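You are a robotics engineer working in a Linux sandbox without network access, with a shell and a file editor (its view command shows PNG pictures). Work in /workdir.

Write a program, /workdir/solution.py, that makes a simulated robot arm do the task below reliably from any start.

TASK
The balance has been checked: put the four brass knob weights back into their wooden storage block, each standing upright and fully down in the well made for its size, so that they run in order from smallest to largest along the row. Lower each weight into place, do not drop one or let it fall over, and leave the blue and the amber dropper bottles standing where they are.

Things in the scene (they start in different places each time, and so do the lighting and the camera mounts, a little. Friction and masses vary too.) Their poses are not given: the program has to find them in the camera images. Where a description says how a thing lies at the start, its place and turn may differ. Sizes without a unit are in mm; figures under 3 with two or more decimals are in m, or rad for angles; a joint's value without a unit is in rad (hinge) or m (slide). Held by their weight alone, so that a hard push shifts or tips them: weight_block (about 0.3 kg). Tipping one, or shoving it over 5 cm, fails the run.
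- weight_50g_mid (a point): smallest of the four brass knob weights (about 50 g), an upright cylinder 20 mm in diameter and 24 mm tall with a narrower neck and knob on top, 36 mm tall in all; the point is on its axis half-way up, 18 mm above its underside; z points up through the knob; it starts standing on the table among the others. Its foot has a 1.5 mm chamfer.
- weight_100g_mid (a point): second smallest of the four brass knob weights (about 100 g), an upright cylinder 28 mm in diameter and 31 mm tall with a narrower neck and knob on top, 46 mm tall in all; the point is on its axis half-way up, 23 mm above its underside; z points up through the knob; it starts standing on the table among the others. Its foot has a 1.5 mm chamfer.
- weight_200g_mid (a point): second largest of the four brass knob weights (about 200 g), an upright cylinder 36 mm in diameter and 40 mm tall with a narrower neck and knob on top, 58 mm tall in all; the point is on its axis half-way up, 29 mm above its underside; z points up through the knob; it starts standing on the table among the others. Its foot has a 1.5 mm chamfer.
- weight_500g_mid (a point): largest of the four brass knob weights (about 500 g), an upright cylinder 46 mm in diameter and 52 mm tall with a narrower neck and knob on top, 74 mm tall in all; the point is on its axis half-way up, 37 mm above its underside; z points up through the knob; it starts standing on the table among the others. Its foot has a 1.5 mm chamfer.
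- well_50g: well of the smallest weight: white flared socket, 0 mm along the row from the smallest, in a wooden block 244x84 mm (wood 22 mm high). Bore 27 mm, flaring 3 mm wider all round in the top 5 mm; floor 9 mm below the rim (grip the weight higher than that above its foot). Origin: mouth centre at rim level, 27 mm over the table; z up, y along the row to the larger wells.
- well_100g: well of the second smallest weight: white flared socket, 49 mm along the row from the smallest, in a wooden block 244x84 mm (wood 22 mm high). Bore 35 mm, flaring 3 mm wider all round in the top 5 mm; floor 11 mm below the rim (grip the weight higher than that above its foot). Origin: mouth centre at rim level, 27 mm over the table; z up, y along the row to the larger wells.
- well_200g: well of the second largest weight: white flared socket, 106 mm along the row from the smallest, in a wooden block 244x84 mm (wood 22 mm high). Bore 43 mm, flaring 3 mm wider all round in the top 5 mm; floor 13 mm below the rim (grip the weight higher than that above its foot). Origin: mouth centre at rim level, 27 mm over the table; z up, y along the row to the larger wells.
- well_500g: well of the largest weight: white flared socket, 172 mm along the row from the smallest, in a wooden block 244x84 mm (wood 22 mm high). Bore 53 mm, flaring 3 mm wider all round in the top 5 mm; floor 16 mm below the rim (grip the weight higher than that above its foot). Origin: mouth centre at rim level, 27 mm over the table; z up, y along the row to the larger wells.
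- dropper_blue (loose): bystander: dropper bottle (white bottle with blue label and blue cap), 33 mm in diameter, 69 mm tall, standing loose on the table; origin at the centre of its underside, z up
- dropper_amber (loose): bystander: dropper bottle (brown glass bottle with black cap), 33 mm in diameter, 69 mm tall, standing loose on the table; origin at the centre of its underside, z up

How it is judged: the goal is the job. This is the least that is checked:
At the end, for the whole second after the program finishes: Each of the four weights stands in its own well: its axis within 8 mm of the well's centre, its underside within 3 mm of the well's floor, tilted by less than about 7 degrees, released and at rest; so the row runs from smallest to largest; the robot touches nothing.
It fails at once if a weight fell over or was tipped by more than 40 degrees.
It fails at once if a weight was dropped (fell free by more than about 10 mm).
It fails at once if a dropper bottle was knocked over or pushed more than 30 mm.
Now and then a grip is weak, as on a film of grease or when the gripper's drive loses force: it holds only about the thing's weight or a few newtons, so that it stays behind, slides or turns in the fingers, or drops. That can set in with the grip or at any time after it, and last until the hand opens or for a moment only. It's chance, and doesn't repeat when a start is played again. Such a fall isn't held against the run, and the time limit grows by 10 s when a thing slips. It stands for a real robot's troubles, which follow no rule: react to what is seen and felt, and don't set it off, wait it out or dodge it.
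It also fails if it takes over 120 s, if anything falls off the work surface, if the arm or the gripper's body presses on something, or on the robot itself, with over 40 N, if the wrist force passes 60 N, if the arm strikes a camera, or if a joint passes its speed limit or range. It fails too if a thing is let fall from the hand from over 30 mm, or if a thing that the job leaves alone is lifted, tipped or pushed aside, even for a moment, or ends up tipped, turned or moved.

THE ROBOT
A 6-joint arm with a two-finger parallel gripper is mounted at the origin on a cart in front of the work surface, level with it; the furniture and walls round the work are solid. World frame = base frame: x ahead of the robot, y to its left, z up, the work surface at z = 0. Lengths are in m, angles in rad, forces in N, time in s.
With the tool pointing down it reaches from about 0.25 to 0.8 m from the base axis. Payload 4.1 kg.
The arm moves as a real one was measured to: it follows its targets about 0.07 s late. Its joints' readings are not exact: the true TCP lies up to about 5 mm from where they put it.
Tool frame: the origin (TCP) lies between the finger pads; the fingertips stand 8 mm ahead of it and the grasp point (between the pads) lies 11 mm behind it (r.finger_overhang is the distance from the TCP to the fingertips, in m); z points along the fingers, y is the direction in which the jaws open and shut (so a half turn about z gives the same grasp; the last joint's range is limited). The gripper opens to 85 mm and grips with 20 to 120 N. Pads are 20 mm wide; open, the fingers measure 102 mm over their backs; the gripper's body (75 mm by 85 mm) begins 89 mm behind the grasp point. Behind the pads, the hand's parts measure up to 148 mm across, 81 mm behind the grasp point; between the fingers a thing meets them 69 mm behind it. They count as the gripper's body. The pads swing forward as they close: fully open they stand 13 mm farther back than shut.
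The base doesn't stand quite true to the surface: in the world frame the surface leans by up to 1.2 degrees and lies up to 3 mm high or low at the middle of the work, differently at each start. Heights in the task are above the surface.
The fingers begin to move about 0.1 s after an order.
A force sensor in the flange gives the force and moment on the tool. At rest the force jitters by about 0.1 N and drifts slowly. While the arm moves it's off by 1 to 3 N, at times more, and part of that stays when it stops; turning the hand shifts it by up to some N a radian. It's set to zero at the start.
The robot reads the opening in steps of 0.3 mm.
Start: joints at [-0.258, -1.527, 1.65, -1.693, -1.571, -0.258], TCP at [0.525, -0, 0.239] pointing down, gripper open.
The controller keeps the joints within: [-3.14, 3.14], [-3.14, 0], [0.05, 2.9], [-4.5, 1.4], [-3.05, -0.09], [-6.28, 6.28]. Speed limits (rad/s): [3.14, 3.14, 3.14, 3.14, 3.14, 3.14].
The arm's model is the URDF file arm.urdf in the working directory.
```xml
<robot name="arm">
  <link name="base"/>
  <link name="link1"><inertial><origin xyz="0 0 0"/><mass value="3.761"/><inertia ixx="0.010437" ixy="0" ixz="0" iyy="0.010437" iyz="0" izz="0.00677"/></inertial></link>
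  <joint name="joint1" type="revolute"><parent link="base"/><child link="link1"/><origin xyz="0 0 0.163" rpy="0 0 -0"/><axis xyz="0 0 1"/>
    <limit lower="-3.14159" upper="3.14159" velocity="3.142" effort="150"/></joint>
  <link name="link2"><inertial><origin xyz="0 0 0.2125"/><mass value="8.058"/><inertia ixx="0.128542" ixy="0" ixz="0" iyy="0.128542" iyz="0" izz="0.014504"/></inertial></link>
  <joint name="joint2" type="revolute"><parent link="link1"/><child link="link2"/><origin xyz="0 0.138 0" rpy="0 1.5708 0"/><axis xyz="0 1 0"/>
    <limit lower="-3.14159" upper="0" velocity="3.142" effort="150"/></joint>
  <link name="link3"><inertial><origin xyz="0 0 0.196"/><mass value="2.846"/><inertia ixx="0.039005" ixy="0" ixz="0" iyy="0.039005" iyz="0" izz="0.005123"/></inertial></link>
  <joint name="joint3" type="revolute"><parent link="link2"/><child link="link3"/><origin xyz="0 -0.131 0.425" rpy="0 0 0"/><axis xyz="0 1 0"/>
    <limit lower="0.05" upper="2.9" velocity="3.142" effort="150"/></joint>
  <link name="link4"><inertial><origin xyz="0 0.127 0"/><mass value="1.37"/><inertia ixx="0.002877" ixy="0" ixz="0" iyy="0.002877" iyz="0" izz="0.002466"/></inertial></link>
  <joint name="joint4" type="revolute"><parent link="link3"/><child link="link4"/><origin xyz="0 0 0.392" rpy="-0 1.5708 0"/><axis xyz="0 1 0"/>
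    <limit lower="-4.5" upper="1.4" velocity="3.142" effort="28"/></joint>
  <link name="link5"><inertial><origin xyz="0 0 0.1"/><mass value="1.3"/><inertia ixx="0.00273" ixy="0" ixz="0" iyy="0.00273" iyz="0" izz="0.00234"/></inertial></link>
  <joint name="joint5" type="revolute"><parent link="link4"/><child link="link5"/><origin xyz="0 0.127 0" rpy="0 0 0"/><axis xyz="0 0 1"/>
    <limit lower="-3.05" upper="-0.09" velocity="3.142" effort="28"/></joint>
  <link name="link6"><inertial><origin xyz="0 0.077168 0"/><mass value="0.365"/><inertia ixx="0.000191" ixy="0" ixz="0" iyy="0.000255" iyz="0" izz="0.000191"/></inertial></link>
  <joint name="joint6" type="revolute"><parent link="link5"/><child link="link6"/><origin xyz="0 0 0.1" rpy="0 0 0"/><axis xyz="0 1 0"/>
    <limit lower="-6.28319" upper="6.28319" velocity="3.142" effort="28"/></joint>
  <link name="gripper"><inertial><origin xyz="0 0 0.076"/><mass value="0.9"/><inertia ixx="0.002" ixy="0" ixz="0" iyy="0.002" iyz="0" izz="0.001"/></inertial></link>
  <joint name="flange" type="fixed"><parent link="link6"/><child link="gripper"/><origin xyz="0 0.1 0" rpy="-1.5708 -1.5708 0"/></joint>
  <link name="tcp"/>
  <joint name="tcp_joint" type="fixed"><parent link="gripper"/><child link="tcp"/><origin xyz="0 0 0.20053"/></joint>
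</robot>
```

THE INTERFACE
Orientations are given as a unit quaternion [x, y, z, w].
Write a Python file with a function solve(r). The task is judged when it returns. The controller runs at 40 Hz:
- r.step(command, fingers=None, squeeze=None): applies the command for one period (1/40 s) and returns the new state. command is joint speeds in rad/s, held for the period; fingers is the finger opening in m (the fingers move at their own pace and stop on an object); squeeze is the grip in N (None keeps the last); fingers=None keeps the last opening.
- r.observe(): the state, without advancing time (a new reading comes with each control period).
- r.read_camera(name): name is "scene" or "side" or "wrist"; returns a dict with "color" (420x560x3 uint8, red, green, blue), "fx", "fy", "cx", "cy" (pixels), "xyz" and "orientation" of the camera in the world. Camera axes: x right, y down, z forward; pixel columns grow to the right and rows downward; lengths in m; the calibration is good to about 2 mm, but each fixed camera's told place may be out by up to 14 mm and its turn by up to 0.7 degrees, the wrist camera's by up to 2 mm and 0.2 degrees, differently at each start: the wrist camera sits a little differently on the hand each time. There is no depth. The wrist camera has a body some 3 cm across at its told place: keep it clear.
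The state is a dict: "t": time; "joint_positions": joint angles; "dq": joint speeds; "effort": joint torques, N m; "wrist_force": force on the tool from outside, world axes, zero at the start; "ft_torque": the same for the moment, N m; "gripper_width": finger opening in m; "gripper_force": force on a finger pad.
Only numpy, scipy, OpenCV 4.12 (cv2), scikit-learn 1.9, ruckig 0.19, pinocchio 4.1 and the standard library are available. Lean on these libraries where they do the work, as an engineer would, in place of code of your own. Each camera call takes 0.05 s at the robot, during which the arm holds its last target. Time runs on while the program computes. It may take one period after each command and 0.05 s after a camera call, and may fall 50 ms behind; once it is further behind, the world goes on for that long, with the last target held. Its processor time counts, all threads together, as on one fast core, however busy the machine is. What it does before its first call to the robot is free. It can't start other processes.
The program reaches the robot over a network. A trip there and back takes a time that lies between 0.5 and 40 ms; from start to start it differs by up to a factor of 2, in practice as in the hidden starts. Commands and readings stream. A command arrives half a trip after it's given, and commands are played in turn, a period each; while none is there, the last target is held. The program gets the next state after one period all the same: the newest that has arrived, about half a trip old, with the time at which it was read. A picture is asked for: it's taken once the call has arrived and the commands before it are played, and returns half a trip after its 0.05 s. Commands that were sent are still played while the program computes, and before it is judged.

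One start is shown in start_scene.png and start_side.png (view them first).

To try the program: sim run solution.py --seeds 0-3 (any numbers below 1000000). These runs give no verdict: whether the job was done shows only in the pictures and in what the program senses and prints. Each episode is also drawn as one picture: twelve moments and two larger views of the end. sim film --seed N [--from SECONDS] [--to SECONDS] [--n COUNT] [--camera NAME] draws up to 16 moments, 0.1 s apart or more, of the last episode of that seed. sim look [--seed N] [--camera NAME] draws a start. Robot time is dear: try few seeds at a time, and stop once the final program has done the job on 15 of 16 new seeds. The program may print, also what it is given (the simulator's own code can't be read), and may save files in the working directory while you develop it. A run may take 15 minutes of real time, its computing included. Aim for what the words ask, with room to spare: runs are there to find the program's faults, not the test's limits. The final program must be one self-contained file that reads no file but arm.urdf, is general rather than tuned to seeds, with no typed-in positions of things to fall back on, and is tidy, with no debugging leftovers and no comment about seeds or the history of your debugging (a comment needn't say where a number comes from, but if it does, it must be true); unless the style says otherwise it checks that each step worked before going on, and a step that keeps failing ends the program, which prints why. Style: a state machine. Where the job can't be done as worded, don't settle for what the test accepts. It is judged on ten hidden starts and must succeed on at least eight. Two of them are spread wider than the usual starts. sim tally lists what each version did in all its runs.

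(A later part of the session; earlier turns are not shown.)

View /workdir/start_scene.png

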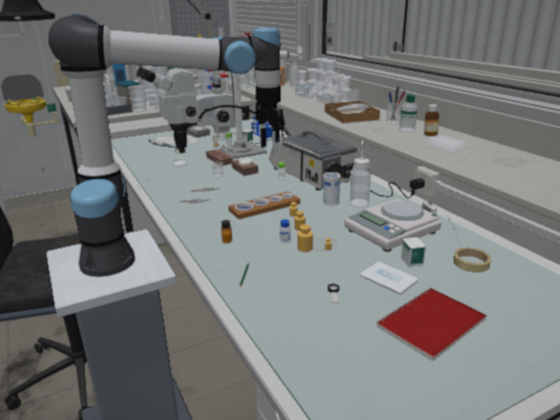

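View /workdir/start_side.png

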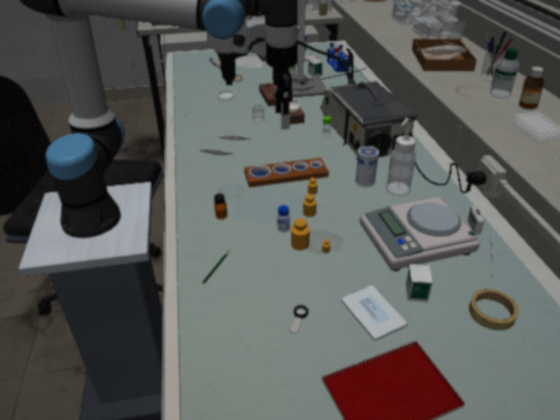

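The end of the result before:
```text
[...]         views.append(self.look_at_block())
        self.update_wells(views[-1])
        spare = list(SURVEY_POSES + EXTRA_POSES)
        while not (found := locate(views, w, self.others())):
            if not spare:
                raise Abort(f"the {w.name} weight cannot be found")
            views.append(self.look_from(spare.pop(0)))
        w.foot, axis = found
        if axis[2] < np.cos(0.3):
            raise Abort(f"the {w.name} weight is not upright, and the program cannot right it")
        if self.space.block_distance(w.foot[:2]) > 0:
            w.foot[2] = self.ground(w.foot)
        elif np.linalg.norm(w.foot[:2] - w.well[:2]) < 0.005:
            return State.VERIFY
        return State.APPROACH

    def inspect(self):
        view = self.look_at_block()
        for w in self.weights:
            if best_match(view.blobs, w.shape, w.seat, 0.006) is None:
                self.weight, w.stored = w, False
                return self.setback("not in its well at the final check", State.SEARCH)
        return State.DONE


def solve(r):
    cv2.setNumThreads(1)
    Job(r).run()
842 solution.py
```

```bash
cd /workdir; sim run solution.py --seeds 108-115; sim tally; python3 - <<'E'
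import cv2,glob,numpy as np
for k,r in enumerate((range(100,108),range(108,116))):
    t=[]
    for s in r:
        x=cv2.imread(glob.glob(f'pics/film_*_{s}.png')[-1])
        a,b=[cv2.resize(c,(240,180),interpolation=cv2.INTER_CUBIC) for c in (x[80:170,110:230],x[530:620,1010:1130])]
        t.append(cv2.putText(np.hstack([np.vstack([a,b]),x[675:1035,230:420],x[740:1100,770:1130]]),str(s),(250,350),0,.8,(0,255,255),2))
    cv2.imwrite(f'pics/end{k}.png',np.vstack([np.hstack(t[i:i+2]) for i in range(0,8,2)]))
E
```

View /workdir/pics/end0.png

View /workdir/pics/end1.png

```text
seed 108: ran (66.34 s, 0.24 s of it while the program computed)
  peaks (forces smoothed over 0.04 s; joint_speed as a share of its limit): {'wrist_N': 10.16, 'joint_speed': 0.55}
  printed:
    [ 23.2 s] 500 g weight stored
    [ 38.0 s] 200 g weight stored
    [ 51.8 s] 100 g weight stored
    [ 64.0 s] 50 g weight stored
    [ 65.0 s] all four weights stand in their wells
seed 109: ran (61.18 s, 0.26 s of it while the program computed)
  peaks (forces smoothed over 0.04 s; joint_speed as a share of its limit): {'wrist_N': 10.94, 'joint_speed': 0.67}
  printed:
    [ 20.9 s] 500 g weight stored
    [ 31.2 s] 200 g weight stored
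    [ 44.6 s] 100 g weight stored
    [ 58.9 s] 50 g weight stored
    [ 59.8 s] all four weights stand in their wells
seed 110: ran (76.31 s, 0.31 s of it while the program computed)
  peaks (forces smoothed over 0.04 s; joint_speed as a share of its limit): {'wrist_N': 8.7, 'joint_speed': 0.57}
  printed:
    [ 20.6 s] 500 g weight stored
    [ 24.6 s] 200 g weight: slipped while being lifted
    [ 43.3 s] 200 g weight stored
    [ 58.0 s] 100 g weight stored
    [ 74.0 s] 50 g weight stored
    [ 75.0 s] all four weights stand in their wells
seed 111: ran (61.95 s, 0.17 s of it while the program computed)
  peaks (forces smoothed over 0.04 s; joint_speed as a share of its limit): {'wrist_N': 9.58, 'joint_speed': 0.58}
  printed:
    [ 21.5 s] 500 g weight stored
    [ 35.5 s] 200 g weight stored
    [ 47.6 s] 100 g weight stored
    [ 59.6 s] 50 g weight stored
    [ 60.6 s] all four weights stand in their wells
seed 112: ran (85.31 s, 0.38 s of it while the program computed)
  peaks (forces smoothed over 0.04 s; joint_speed as a share of its limit): {'wrist_N': 11.56, 'joint_speed': 0.58}
  printed:
    [ 18.7 s] 500 g weight stored
    [ 22.7 s] 200 g weight: slipped while being lifted
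    [ 33.3 s] 200 g weight: slipped while being lifted
    [ 54.0 s] 200 g weight stored
    [ 69.5 s] 100 g weight stored
    [ 83.0 s] 50 g weight stored
    [ 84.0 s] all four weights stand in their wells
seed 113: ran (64.07 s, 0.36 s of it while the program computed)
  peaks (forces smoothed over 0.04 s; joint_speed as a share of its limit): {'wrist_N': 10.92, 'joint_speed': 0.6}
  printed:
    [ 23.4 s] 500 g weight stored
    [ 35.9 s] 200 g weight stored
    [ 47.5 s] 100 g weight stored
    [ 61.7 s] 50 g weight stored
    [ 62.7 s] all four weights stand in their wells
seed 114: ran (59.78 s, 0.63 s of it while the program computed)
  peaks (forces smoothed over 0.04 s; joint_speed as a share of its limit): {'wrist_N': 9.41, 'joint_speed': 0.56}
  printed:
    [ 22.5 s] 500 g weight stored
    [ 33.2 s] 200 g weight stored
    [ 44.3 s] 100 g weight stored
    [ 57.5 s] 50 g weight stored
    [ 58.4 s] all four weights stand in their wells
seed 115: ran (68.14 s, 0.28 s of it while the program computed)
  peaks (forces smoothed over 0.04 s; joint_speed as a share of its limit): {'wrist_N': 8.24, 'joint_speed': 0.58}
  printed:
    [ 20.6 s] 500 g weight stored
    [ 35.9 s] 200 g weight stored
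    [ 50.9 s] 100 g weight stored
    [ 65.8 s] 50 g weight stored
    [ 66.8 s] all four weights stand in their wells
seed 108 drawn, picture: /workdir/pics/film_31_108.png
seed 109 drawn, picture: /workdir/pics/film_31_109.png
seed 110 drawn, picture: /workdir/pics/film_31_110.png
seed 111 drawn, picture: /workdir/pics/film_31_111.png
seed 112 drawn, picture: /workdir/pics/film_31_112.png
seed 113 drawn, picture: /workdir/pics/film_31_113.png
seed 114 drawn, picture: /workdir/pics/film_31_114.png
seed 115 drawn, picture: /workdir/pics/film_31_115.png
8 run
version 1, probe.py: 2 runs, on seeds 0-1; peak wrist force 1 N, highest fall 0 mm, largest shift of a thing to be left alone 0 mm
version 2, dev.py: 3 runs, on seeds 0-2; peak wrist force 11 N, highest fall 0 mm, largest shift of a thing to be left alone 0 mm
version 3, dev.py: 8 runs, on seeds 3-10; peak wrist force 11 N, highest fall 0 mm, largest shift of a thing to be left alone 0 mm
version 4, devi.py: 1 runs, on seeds 1; peak wrist force 9 N, highest fall 18 mm, largest shift of a thing to be left alone 0 mm
version 5, devi.py: 1 runs, on seeds 11; peak wrist force 34 N, highest fall 20 mm, largest shift of a thing to be left alone 0 mm
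version 6, dev.py: 8 runs, on seeds 100-107; peak wrist force 11 N, highest fall 0 mm, largest shift of a thing to be left alone 0 mm
version 7, solution.py as it stands: 8 runs, on seeds 108-115; peak wrist force 12 N, highest fall 0 mm, largest shift of a thing to be left alone 0 mm
```

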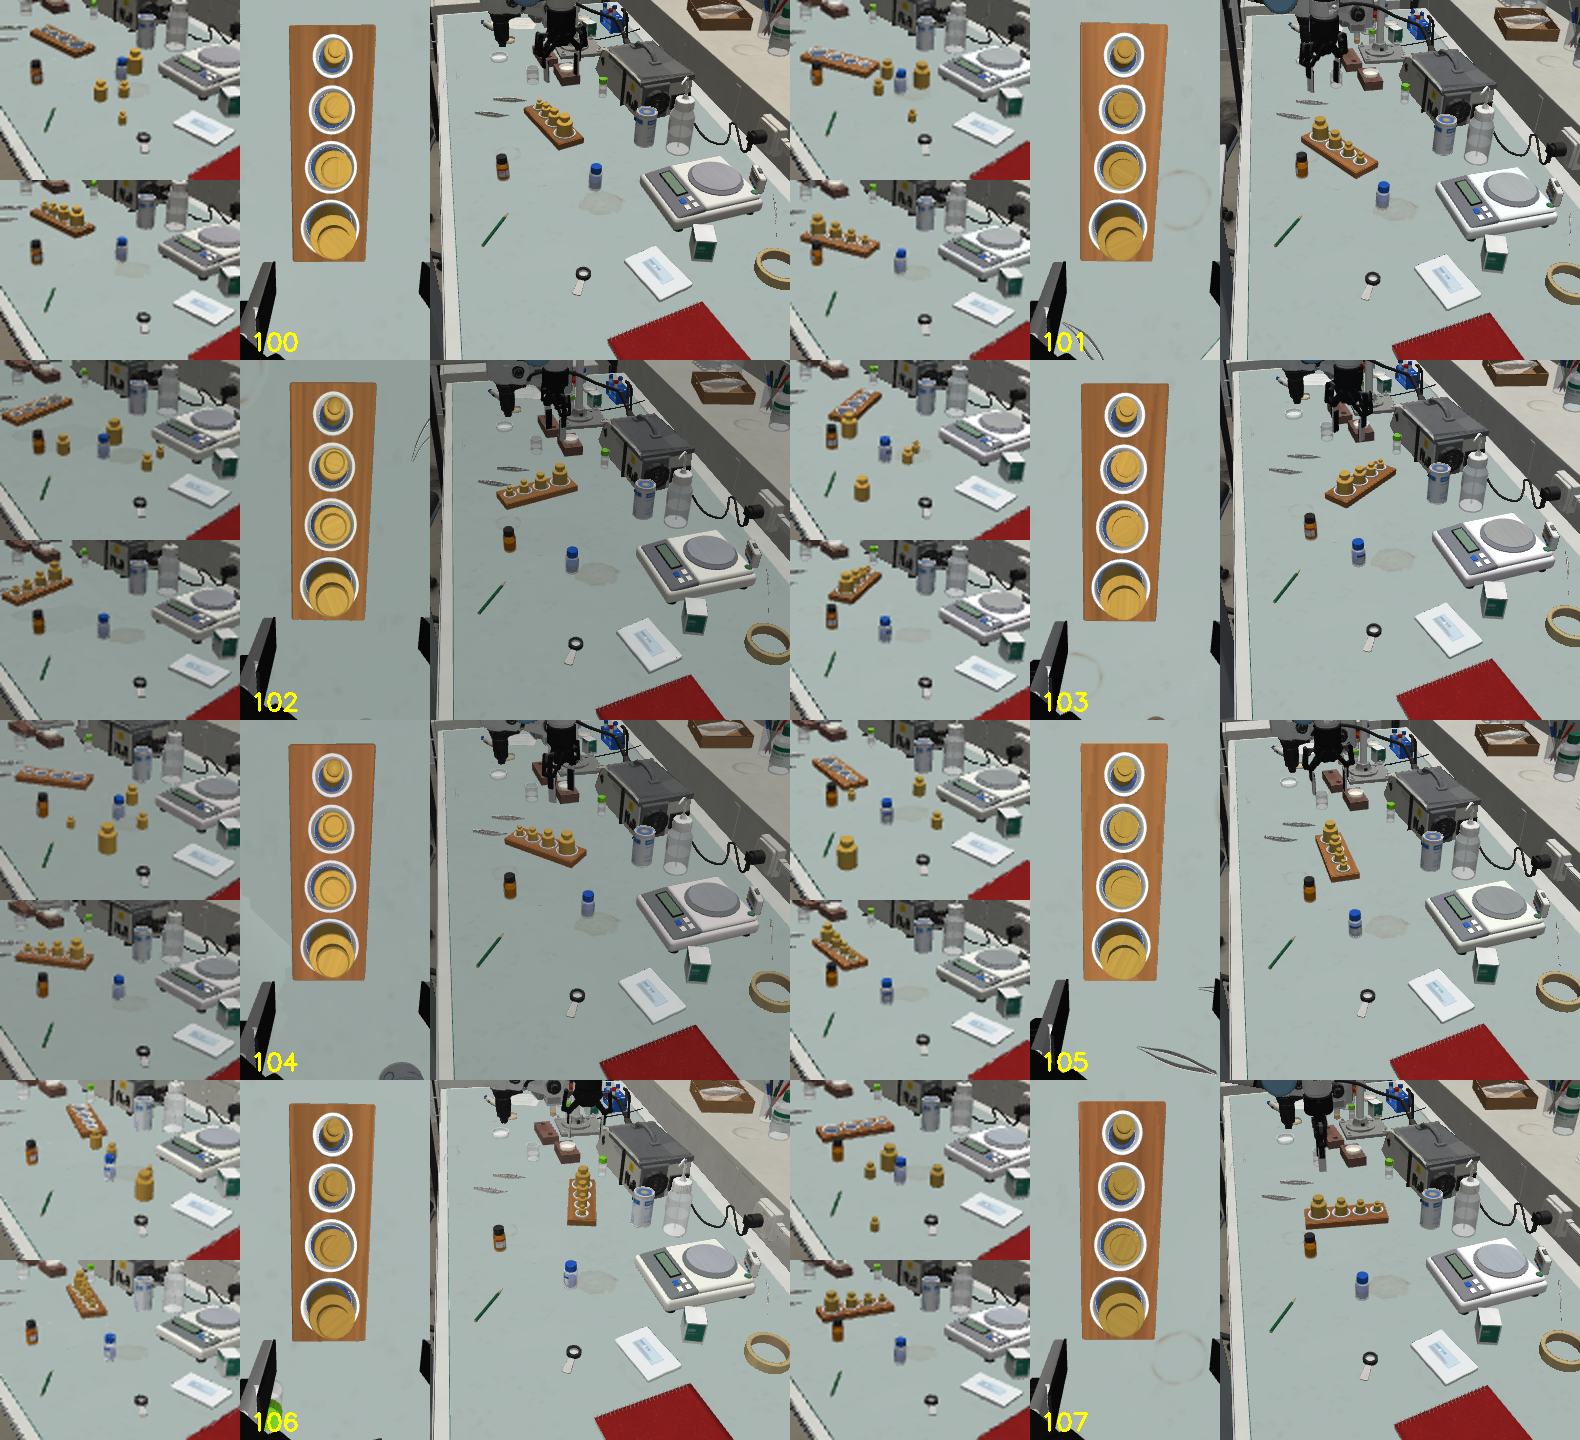

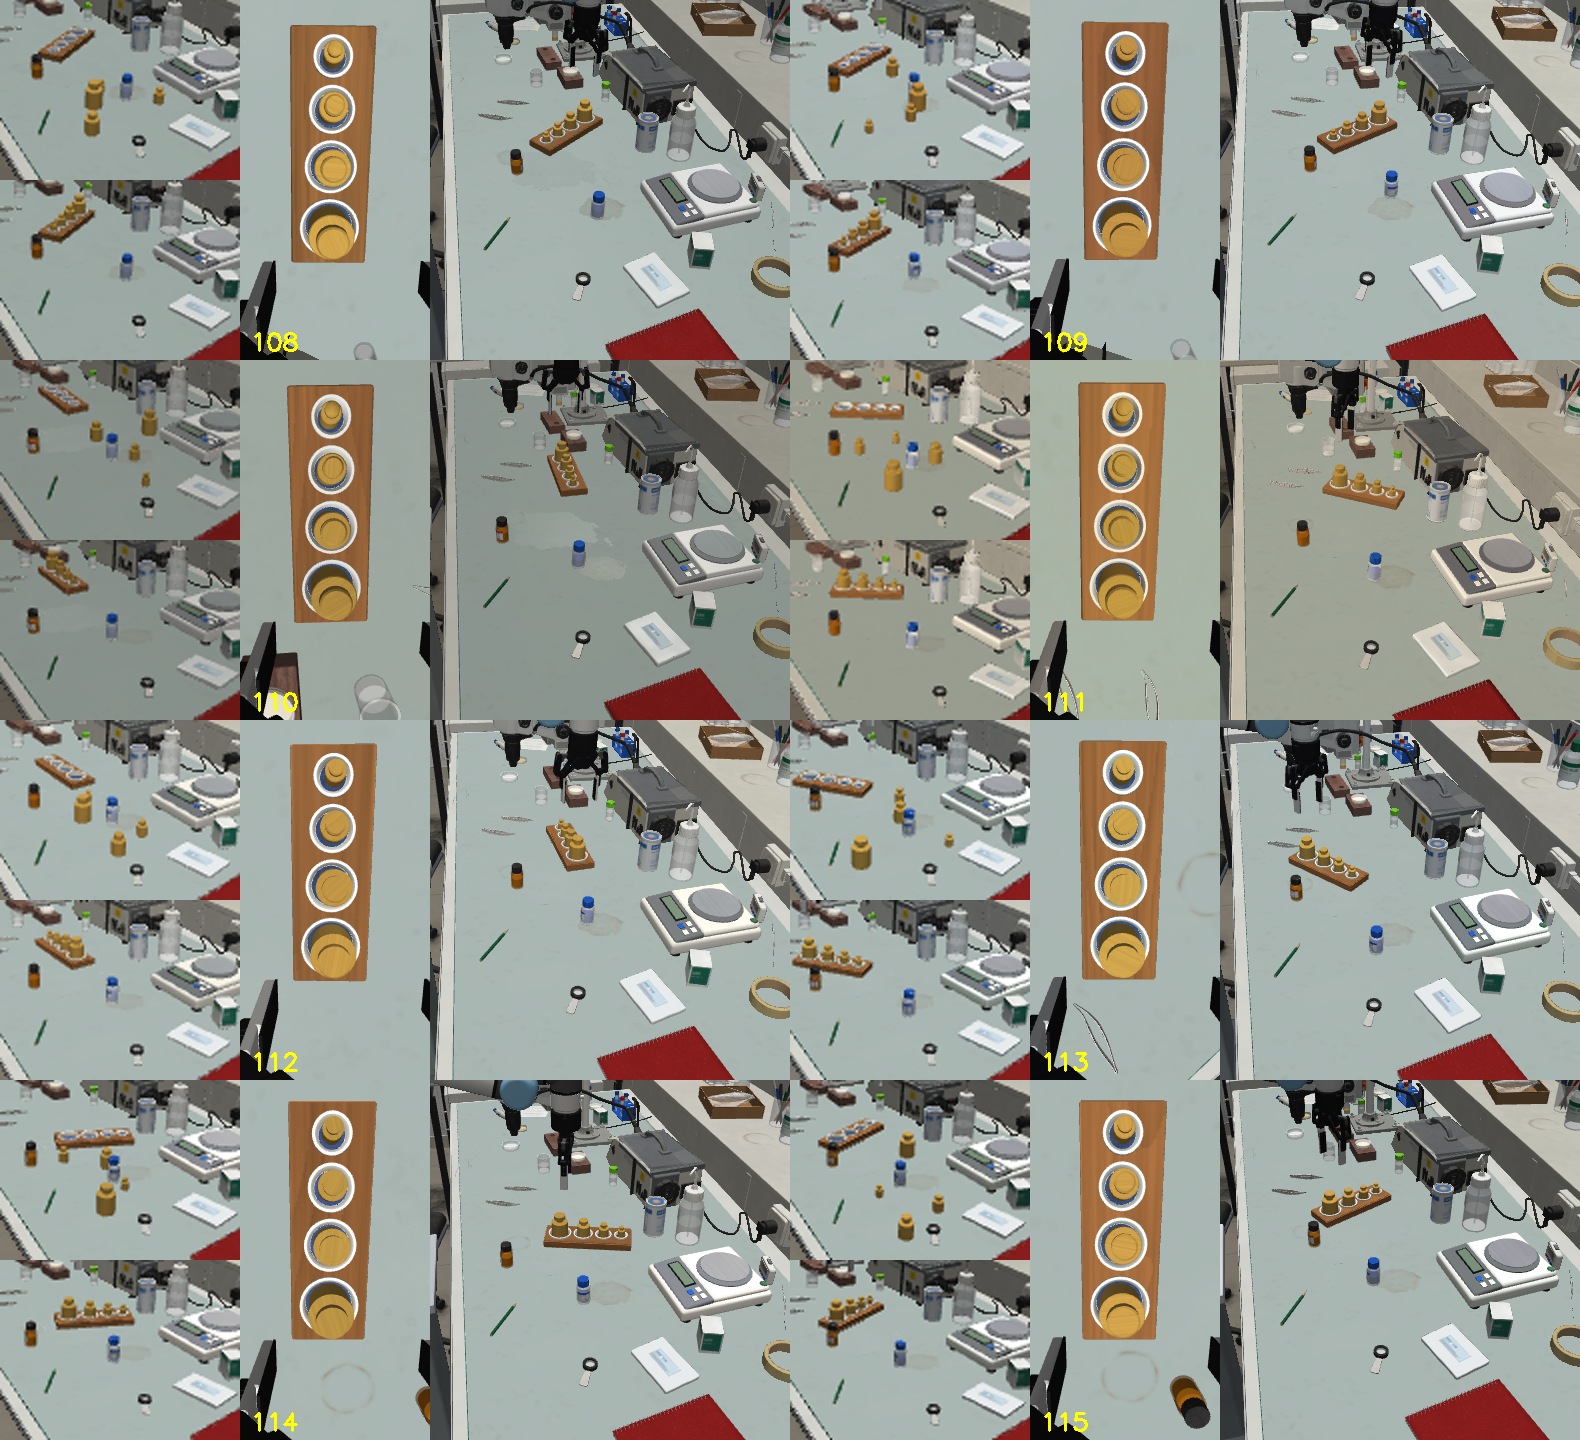

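```bash
cd /workdir; cat solution.py devtail.py | cmp - dev.py && echo "same program in both batches"; mkdir -p dev; mv probe.py t[1-5].py e[1-4].py ed.py viz.py inj.py dev.py devi.py devtail.py data looks dev/; grep -n -i -E "seed|debug|pickle|open\(" solution.py; ls
```

```text
same program in both batches
arm.urdf
dev
pics
solution.py
start_scene.png
start_side.png
```

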